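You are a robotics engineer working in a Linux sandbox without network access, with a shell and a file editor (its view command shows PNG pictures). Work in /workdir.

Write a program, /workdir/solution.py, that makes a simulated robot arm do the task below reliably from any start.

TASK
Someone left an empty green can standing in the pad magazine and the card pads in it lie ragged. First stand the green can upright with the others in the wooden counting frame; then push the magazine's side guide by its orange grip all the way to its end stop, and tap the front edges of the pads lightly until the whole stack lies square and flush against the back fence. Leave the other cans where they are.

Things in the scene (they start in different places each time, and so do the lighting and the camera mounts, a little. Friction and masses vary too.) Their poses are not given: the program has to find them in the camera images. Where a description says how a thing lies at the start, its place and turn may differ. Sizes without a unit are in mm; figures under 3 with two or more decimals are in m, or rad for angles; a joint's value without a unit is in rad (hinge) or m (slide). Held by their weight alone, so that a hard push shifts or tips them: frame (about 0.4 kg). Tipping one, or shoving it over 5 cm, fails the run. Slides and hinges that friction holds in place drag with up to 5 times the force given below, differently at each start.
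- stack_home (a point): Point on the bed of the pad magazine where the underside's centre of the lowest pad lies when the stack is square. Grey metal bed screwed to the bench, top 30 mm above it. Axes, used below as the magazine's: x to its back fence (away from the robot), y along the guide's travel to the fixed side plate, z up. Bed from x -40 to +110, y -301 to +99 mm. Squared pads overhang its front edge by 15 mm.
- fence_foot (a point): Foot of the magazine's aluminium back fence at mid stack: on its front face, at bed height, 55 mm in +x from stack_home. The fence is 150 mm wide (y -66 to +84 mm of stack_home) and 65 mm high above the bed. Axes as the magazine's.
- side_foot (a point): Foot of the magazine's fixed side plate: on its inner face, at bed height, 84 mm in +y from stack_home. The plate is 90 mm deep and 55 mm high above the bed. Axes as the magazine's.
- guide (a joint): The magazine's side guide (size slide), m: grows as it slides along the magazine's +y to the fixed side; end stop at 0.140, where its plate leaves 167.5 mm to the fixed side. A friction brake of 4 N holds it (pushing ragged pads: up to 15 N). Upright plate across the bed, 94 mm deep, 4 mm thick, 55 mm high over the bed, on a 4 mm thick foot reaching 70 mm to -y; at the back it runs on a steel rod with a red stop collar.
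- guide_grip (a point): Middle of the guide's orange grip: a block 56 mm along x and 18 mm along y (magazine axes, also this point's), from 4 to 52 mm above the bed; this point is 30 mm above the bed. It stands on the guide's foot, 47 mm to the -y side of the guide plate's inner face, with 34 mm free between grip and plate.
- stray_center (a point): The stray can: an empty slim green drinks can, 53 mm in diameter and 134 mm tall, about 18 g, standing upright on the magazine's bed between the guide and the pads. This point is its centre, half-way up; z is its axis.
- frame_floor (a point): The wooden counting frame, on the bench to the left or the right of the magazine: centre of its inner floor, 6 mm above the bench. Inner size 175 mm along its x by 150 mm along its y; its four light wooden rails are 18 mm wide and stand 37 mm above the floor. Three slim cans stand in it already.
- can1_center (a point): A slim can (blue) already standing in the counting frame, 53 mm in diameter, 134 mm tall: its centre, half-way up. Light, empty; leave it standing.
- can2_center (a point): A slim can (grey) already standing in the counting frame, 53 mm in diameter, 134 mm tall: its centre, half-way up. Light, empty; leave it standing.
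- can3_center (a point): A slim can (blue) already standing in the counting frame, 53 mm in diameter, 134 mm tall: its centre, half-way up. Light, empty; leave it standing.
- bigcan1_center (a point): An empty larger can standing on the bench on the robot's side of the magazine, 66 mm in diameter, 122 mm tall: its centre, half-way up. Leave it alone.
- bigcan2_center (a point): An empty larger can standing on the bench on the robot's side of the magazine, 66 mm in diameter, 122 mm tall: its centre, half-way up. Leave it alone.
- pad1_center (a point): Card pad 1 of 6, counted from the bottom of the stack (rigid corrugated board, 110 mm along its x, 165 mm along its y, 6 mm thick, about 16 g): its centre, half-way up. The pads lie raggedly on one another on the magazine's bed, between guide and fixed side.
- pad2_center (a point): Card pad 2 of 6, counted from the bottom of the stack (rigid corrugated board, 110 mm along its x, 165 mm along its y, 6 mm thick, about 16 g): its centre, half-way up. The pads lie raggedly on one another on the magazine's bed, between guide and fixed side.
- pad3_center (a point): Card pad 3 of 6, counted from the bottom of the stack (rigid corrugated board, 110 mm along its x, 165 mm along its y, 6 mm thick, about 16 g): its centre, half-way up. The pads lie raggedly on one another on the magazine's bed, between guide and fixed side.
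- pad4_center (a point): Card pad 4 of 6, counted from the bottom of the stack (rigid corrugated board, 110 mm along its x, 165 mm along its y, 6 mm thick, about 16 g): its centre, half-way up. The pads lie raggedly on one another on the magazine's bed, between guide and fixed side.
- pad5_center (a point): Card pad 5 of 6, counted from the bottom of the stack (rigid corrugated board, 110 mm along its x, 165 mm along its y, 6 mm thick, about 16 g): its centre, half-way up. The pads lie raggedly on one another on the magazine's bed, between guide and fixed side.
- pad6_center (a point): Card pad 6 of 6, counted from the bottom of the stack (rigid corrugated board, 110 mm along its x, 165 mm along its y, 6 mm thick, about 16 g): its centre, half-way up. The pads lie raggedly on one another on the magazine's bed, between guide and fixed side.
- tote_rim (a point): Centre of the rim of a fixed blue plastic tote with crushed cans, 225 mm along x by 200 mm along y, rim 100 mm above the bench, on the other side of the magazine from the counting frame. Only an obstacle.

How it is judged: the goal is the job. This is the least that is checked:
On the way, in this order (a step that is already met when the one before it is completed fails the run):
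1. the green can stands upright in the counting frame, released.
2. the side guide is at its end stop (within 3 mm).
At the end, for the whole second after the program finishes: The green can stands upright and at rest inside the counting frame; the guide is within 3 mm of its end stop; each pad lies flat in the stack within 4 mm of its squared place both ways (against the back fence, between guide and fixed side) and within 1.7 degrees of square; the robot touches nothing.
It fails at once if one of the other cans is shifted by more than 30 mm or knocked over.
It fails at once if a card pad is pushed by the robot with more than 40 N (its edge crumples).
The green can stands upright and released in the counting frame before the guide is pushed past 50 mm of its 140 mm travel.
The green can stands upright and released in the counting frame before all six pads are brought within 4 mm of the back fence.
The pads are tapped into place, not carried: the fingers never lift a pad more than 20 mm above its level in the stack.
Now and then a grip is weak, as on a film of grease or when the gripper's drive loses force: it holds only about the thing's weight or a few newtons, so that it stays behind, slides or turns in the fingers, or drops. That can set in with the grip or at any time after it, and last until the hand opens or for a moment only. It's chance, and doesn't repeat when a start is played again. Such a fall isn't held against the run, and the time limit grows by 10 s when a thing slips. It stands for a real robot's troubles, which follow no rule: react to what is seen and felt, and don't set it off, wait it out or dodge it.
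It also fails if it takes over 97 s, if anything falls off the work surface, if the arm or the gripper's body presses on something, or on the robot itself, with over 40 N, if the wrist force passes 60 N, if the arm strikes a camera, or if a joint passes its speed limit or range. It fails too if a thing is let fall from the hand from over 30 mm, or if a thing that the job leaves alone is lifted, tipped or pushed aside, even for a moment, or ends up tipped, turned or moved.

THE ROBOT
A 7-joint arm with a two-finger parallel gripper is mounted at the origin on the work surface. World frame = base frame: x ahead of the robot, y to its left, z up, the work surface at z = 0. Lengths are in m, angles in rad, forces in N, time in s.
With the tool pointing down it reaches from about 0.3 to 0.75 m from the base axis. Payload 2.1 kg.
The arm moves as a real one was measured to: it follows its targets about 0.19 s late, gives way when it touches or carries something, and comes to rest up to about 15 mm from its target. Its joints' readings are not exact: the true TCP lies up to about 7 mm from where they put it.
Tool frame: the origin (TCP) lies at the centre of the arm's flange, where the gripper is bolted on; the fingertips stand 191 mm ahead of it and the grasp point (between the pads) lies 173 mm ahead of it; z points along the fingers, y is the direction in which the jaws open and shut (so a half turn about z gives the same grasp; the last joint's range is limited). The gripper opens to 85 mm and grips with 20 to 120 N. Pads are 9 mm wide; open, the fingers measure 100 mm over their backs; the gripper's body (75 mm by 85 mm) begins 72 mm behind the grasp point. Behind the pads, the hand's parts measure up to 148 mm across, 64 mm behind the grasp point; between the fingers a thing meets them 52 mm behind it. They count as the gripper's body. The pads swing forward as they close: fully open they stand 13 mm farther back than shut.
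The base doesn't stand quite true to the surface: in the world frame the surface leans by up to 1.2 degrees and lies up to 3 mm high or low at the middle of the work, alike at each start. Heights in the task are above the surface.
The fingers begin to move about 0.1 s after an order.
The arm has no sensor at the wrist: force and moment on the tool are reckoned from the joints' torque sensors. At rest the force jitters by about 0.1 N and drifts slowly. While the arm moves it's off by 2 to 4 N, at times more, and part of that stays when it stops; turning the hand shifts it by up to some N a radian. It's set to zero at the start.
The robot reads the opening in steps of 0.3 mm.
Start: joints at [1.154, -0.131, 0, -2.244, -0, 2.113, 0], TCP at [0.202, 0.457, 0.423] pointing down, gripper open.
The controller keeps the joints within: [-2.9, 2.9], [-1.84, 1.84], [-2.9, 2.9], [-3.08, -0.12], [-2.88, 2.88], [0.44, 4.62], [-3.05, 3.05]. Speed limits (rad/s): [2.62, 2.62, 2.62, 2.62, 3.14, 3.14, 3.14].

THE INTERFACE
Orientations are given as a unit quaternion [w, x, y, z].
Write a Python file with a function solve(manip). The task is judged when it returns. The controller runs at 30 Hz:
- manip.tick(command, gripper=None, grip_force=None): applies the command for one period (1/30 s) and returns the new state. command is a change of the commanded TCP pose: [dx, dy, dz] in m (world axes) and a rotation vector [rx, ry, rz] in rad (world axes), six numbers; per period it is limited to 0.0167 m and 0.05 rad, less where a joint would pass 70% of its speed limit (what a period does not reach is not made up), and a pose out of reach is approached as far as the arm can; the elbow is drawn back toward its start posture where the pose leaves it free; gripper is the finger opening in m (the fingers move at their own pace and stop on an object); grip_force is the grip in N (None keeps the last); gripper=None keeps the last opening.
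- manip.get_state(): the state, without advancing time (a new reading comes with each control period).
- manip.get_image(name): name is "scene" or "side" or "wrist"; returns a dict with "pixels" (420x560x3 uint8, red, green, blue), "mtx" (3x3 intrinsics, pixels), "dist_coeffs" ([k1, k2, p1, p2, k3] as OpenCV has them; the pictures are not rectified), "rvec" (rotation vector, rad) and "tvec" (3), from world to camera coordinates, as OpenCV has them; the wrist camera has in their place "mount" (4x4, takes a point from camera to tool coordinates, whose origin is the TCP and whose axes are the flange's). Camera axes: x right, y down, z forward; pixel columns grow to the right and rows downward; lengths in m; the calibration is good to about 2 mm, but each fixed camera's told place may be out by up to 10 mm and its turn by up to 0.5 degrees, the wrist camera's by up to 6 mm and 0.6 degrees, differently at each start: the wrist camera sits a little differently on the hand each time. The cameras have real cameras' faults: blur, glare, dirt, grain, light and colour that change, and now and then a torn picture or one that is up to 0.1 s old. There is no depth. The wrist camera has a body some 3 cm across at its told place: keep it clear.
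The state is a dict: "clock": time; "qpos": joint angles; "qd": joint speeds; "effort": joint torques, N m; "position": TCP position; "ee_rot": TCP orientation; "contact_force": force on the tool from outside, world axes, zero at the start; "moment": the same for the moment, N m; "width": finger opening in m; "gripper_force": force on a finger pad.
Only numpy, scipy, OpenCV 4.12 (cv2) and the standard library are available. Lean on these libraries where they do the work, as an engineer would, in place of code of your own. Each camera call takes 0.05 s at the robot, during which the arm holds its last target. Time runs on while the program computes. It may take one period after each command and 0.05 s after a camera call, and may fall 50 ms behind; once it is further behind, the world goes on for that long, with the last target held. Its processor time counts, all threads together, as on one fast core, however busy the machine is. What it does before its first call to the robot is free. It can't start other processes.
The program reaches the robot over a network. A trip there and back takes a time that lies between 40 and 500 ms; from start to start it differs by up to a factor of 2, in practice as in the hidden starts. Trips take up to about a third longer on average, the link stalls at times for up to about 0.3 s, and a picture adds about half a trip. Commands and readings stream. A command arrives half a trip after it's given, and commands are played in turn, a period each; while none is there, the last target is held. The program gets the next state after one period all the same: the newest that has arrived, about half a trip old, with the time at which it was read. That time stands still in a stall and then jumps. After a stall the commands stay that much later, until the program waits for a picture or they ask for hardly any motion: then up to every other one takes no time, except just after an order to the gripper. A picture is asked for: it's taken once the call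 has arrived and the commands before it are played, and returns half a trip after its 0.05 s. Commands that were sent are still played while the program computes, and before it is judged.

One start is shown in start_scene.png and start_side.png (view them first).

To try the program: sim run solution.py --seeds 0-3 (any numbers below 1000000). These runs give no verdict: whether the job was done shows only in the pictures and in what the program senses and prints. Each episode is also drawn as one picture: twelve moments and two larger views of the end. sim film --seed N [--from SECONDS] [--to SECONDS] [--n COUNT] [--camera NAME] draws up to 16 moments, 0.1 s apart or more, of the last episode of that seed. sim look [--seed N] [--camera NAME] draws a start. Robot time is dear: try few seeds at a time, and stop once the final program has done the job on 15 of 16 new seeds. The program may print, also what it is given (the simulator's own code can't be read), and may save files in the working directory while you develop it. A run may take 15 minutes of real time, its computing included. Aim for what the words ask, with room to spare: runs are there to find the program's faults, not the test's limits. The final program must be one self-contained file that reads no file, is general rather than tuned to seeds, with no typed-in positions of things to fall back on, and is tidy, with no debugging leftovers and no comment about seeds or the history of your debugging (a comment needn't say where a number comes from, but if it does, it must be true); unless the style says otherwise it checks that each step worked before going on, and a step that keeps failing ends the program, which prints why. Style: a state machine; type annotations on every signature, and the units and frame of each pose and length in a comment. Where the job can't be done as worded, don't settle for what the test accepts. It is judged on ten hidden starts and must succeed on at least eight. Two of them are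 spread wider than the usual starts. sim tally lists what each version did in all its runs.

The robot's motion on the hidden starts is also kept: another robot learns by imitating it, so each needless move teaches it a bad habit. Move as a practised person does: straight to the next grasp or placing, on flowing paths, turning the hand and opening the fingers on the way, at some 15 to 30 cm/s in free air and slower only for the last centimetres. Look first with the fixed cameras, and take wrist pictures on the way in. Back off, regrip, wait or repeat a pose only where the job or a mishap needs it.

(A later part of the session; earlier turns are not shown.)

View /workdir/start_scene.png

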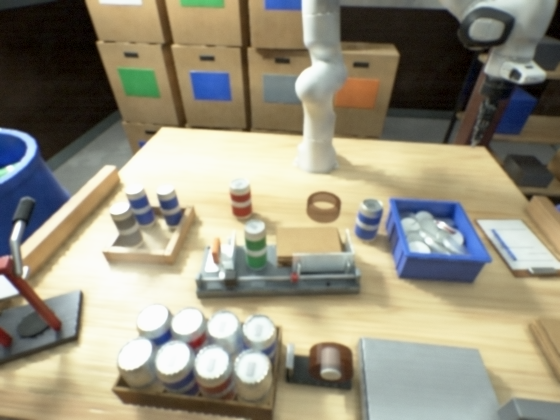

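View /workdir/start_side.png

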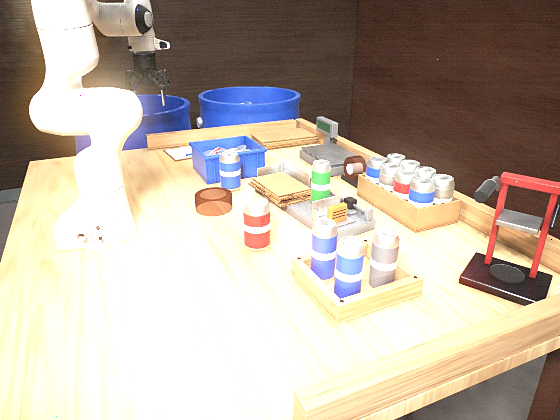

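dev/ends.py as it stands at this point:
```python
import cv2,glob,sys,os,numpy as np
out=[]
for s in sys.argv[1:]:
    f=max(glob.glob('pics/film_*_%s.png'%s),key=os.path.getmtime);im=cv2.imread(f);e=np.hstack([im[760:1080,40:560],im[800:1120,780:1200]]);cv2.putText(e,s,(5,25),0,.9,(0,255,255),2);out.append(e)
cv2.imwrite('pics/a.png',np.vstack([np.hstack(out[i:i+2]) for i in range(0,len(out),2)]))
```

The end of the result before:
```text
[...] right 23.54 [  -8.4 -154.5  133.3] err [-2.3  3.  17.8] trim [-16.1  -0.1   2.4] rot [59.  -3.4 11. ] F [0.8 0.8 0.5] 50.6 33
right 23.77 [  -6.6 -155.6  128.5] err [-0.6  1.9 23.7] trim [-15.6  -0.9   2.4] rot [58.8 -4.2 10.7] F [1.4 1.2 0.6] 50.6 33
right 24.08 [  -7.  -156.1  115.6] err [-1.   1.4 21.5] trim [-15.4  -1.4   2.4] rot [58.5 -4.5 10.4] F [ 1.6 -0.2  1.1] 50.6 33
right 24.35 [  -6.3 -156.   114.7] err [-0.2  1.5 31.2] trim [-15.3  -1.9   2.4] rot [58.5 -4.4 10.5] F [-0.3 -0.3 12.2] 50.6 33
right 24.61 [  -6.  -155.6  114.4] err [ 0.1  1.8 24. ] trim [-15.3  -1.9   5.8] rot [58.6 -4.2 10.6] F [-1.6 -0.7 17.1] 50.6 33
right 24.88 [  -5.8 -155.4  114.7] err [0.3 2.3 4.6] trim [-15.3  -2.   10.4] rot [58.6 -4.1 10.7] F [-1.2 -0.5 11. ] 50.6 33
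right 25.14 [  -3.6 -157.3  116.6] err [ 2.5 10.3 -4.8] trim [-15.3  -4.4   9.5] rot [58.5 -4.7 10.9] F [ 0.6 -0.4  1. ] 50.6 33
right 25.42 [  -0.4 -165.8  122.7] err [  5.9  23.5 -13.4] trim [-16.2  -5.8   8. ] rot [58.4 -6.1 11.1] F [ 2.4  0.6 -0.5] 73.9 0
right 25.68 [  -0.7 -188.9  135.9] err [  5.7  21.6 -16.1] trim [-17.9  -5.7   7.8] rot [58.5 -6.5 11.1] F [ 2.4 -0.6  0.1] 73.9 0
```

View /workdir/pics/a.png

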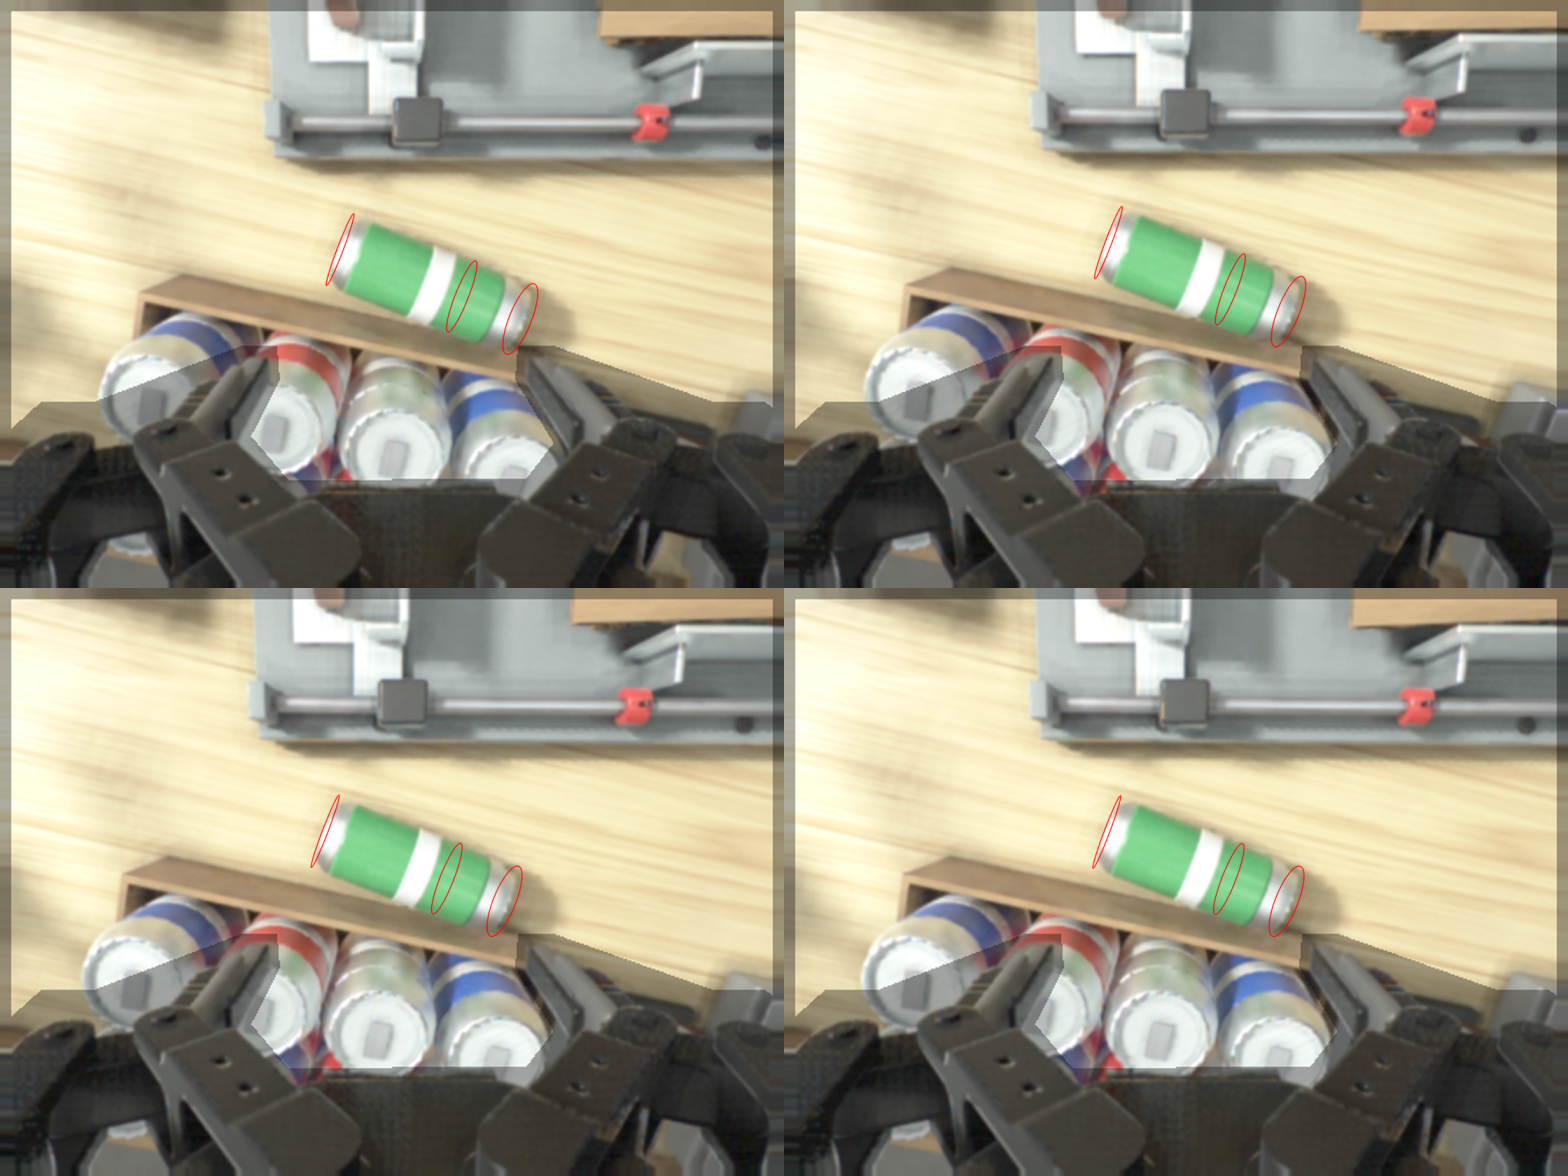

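```bash
cd /workdir && md5sum solution.py; grep -n -i -E "DEV|seed|drawn|open\(" solution.py; cat > dev/val.sh <<'E'
sim run solution.py --seeds $1 2>&1 | awk '/^seed [0-9]+:/{printf "\n%s |", substr($0,1,60)} /peaks/{printf " %s", $(NF-2)} / s  [A-Z_]+$/{printf " %s", substr($NF,1,3)} /guide .* short/{printf "(%s,%s)",$2,$6} /Done|Stopped|Error/{printf " %s", substr($0,1,60)}'; echo; sim tally | tail -1
E
sh dev/val.sh 60-63
```

```text
0a7794f8e8cff6a53e4e65558d9dc27a  solution.py

seed 60: ran (28.65 s, 0.92 s of it while the program comput | 35.5, SUR APP GRA CAR PLA PUS INS(0.0,25.0) TAP INS(0.0,0.5)     Done: the can stands in the frame, the guide is shut and
seed 61: ran (30.47 s, 0.86 s of it while the program comput | 30.91, SUR APP GRA CAR PLA PUS INS(0.1,20.0) TAP INS(0.2,2.0)     Done: the can stands in the frame, the guide is shut and
seed 62: ran (31.8 s, 0.82 s of it while the program compute | 34.98, SUR APP GRA CAR PLA PUS INS(0.0,18.5) TAP INS(0.1,2.0)     Done: the can stands in the frame, the guide is shut and
seed 63: ran (28.2 s, 0.94 s of it while the program compute | 29.31, SUR APP GRA CAR PLA PUS INS(0.0,20.0) TAP INS(0.0,2.0)     Done: the can stands in the frame, the guide is shut and
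version 14, solution.py as it stands: 4 runs, on seeds 60-63; peak wrist force 36 N, highest fall 0 mm, largest shift of a thing to be left alone 0 mm
```

```bash
cd /workdir && sh dev/val.sh 64-67; python3 dev/ends.py 60 61 62 63 64 65 66 67
```

View /workdir/pics/a.png

```text

seed 64: ran (30.65 s, 0.82 s of it while the program comput | 29.96, SUR APP GRA CAR PLA PUS INS(1.0,15.0) TAP INS(0.4,1.0)     Done: the can stands in the frame, the guide is shut and
seed 65: ran (30.66 s, 0.85 s of it while the program comput | 28.71, SUR APP GRA CAR PLA PUS INS(0.0,14.0) TAP INS(0.0,1.5)     Done: the can stands in the frame, the guide is shut and
seed 66: ran (30.26 s, 0.83 s of it while the program comput | 32.26, SUR APP GRA CAR PLA PUS INS(0.0,15.5) TAP INS(0.1,1.0)     Done: the can stands in the frame, the guide is shut and
seed 67: ran (27.94 s, 0.94 s of it while the program comput | 31.07, SUR APP GRA CAR PLA PUS INS(0.0,20.5) TAP INS(0.0,2.5)     Done: the can stands in the frame, the guide is shut and
version 14, solution.py as it stands: 8 runs, on seeds 60-67; peak wrist force 36 N, highest fall 0 mm, largest shift of a thing to be left alone 0 mm
```

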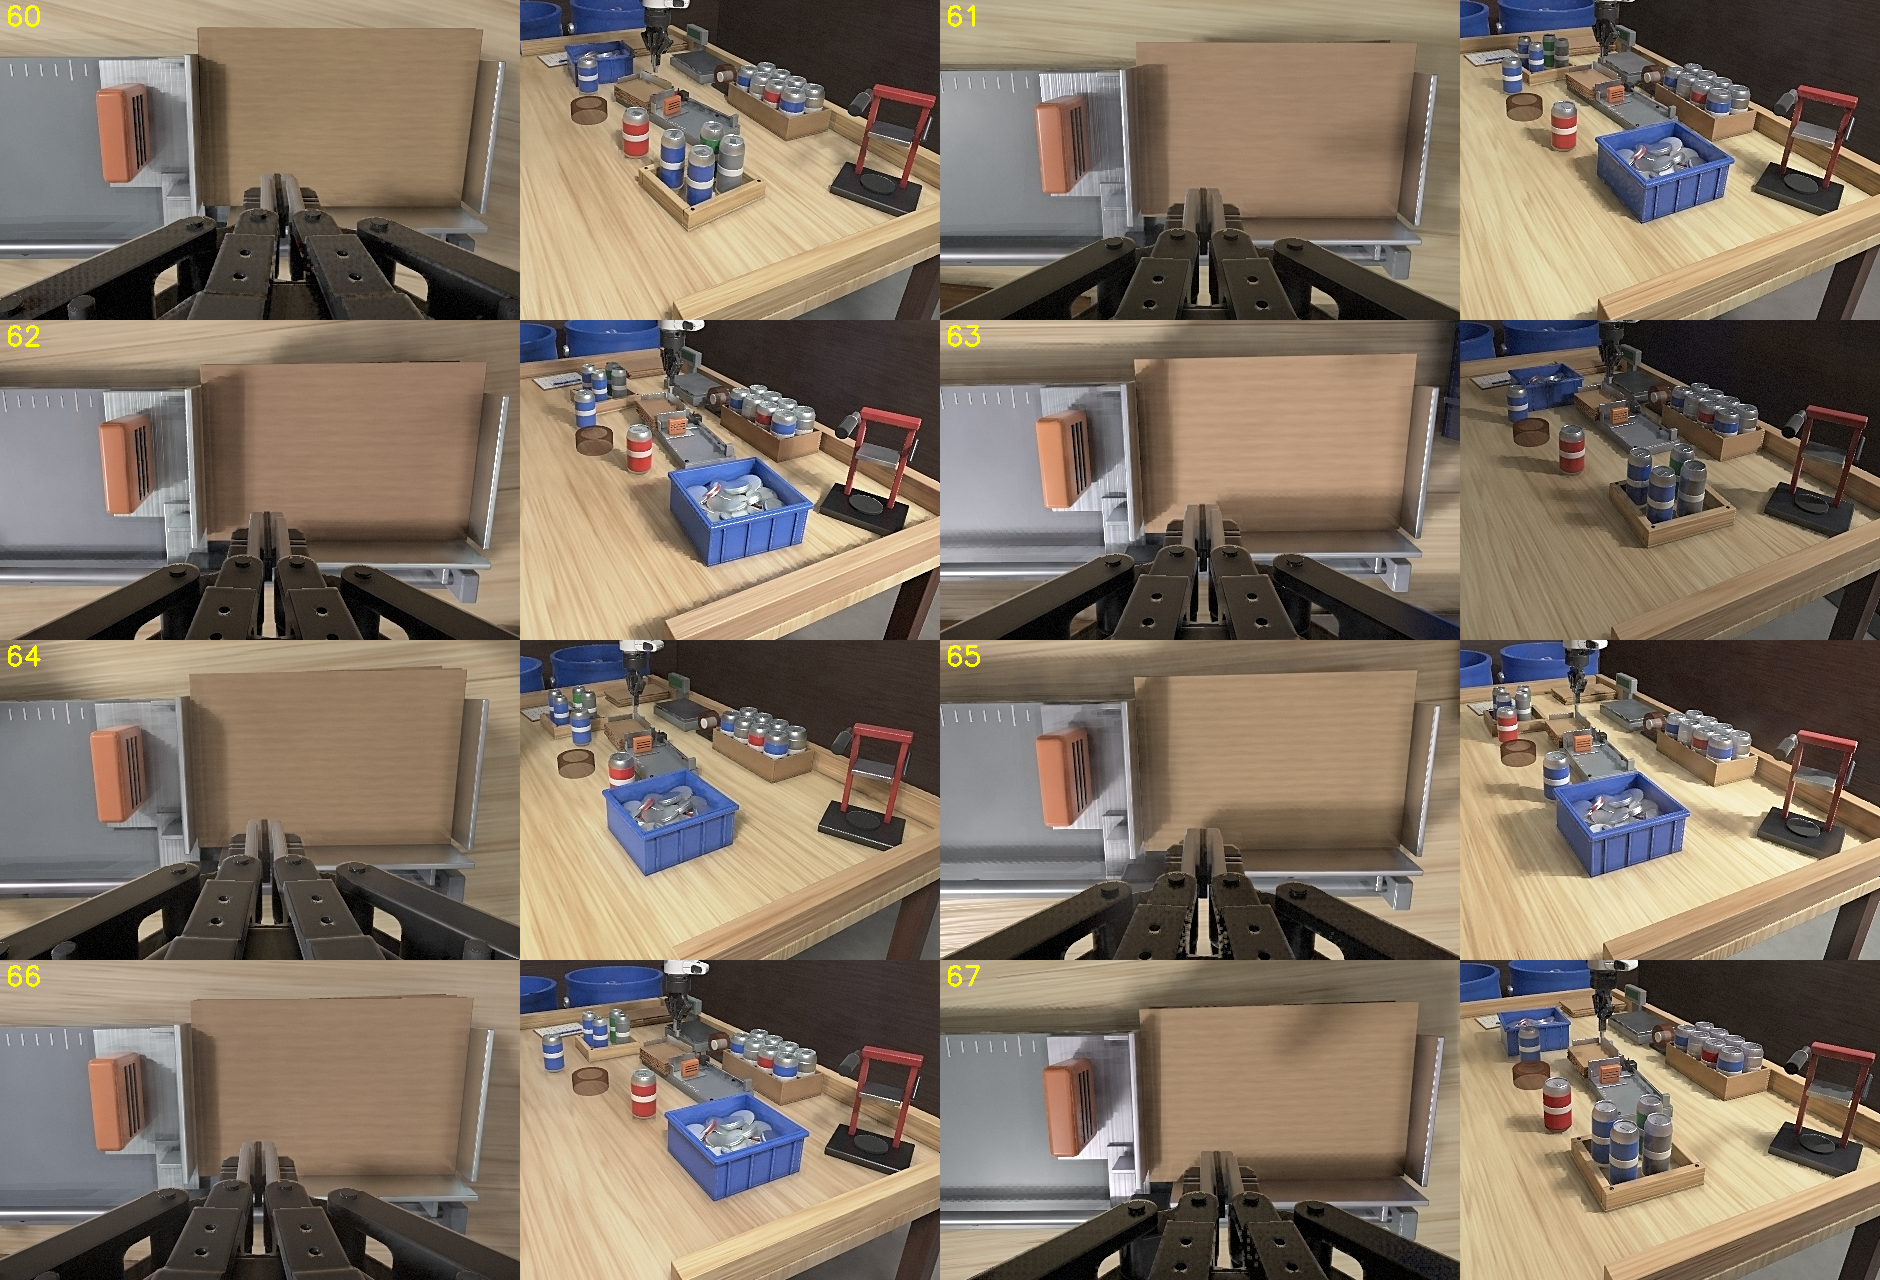

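```bash
cd /workdir && sh dev/val.sh 68-71
```

```text

seed 68: ran (28.66 s, 0.83 s of it while the program comput | 30.19, SUR APP GRA CAR PLA PUS INS(0.0,15.0) TAP INS(0.0,1.5)     Done: the can stands in the frame, the guide is shut and
seed 69: ran (28.93 s, 0.85 s of it while the program comput | 33.21, SUR APP GRA CAR PLA PUS INS(0.0,17.5) TAP INS(0.0,1.0)     Done: the can stands in the frame, the guide is shut and
seed 70: ran (29.54 s, 0.8 s of it while the program compute | 33.02, SUR APP GRA CAR PLA PUS INS(0.0,21.5) TAP INS(0.3,1.5)     Done: the can stands in the frame, the guide is shut and
seed 71: ran (30.6 s, 0.92 s of it while the program compute | 34.29, SUR APP GRA CAR PLA PUS INS(0.0,23.0) TAP INS(0.0,1.5)     Done: the can stands in the frame, the guide is shut and
version 14, solution.py as it stands: 12 runs, on seeds 60-71; peak wrist force 36 N, highest fall 0 mm, largest shift of a thing to be left alone 0 mm
```

```bash
cd /workdir && sh dev/val.sh 72-75; python3 dev/ends.py 68 69 70 71 72 73 74 75; md5sum solution.py; sim tally
```

View /workdir/pics/a.png

```text

seed 72: ran (27.9 s, 0.94 s of it while the program compute | 24.01, SUR APP GRA CAR PLA PUS INS(0.1,25.5) TAP INS(0.0,0.5)     Done: the can stands in the frame, the guide is shut and
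seed 73: ran (31.06 s, 0.83 s of it while the program comput | 40.55, SUR APP GRA CAR PLA PUS INS(0.0,27.5) TAP INS(0.2,1.5)     Done: the can stands in the frame, the guide is shut and
seed 74: ran (30.25 s, 0.8 s of it while the program compute | 35.87, SUR APP GRA CAR PLA PUS INS(0.0,19.5) TAP INS(0.1,0.5)     Done: the can stands in the frame, the guide is shut and
seed 75: ran (28.82 s, 0.85 s of it while the program comput | 28.45, SUR APP GRA CAR PLA PUS INS(0.0,18.5) TAP INS(0.1,-0.0)     Done: the can stands in the frame, the guide is shut and
version 14, solution.py as it stands: 16 runs, on seeds 60-75; peak wrist force 40 N, highest fall 0 mm, largest shift of a thing to be left alone 0 mm
0a7794f8e8cff6a53e4e65558d9dc27a  solution.py
versions 1-2: 9 runs
version 3, dev/draft.py: 1 runs, on seeds 0; peak wrist force 38 N, highest fall 7 mm, largest shift of a thing to be left alone 0 mm
version 4, dev/probe.py: 1 runs, on seeds 1; peak wrist force 38 N, highest fall 1 mm, largest shift of a thing to be left alone 0 mm
version 5, dev/go.py: 23 runs, on seeds 2-8,12-22; peak wrist force 42 N, highest fall 14 mm, largest shift of a thing to be left alone 2 mm
version 6, dev/drop3.py: 1 runs, on seeds 9; peak wrist force 30 N, highest fall 0 mm, largest shift of a thing to be left alone 0 mm
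version 7, dev/drop22.py: 2 runs, on seeds 10,52; peak wrist force 39 N, highest fall 50 mm, largest shift of a thing to be left alone 30 mm
version 8, dev/drop48.py: 2 runs, on seeds 11; peak wrist force 41 N, highest fall 85 mm, largest shift of a thing to be left alone 13 mm
version 9, solution.py: 4 runs, on seeds 20-23; peak wrist force 38 N, highest fall 0 mm, largest shift of a thing to be left alone 4 mm
version 10, solution.py: 8 runs, on seeds 30-37; peak wrist force 64 N, highest fall 0 mm, largest shift of a thing to be left alone 40 mm
version 11, dev/go2.py: 4 runs, on seeds 16,21,34,49; peak wrist force 42 N, highest fall 0 mm, largest shift of a thing to be left alone 0 mm
version 12, solution.py: 12 runs, on seeds 40-51; peak wrist force 42 N, highest fall 0 mm, largest shift of a thing to be left alone 0 mm
version 13, dev/drop22b.py: 2 runs, on seeds 52-53; peak wrist force 31 N, highest fall 66 mm, largest shift of a thing to be left alone 2 mm
version 14, solution.py as it stands: 16 runs, on seeds 60-75; peak wrist force 40 N, highest fall 0 mm, largest shift of a thing to be left alone 0 mm
```

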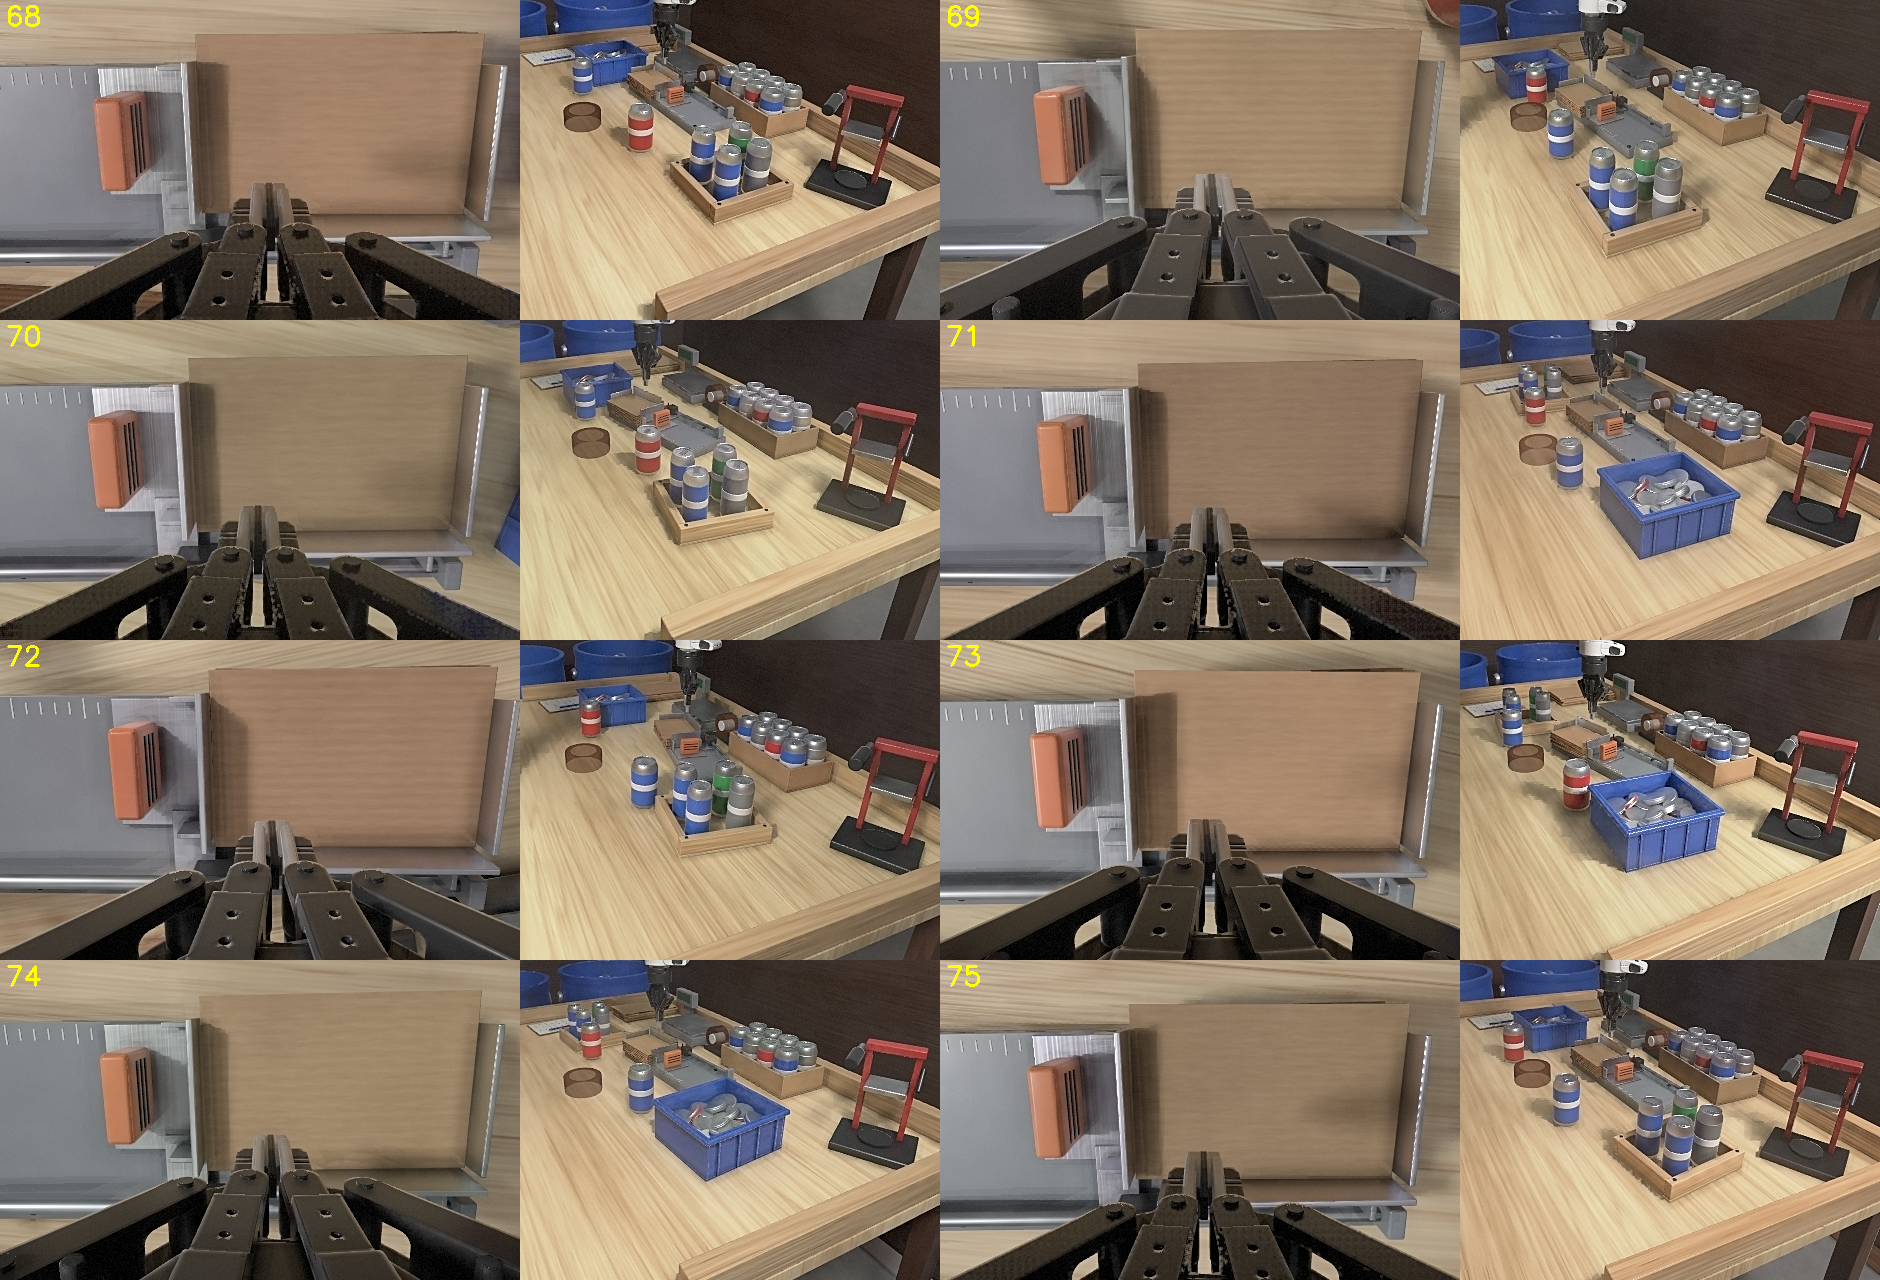

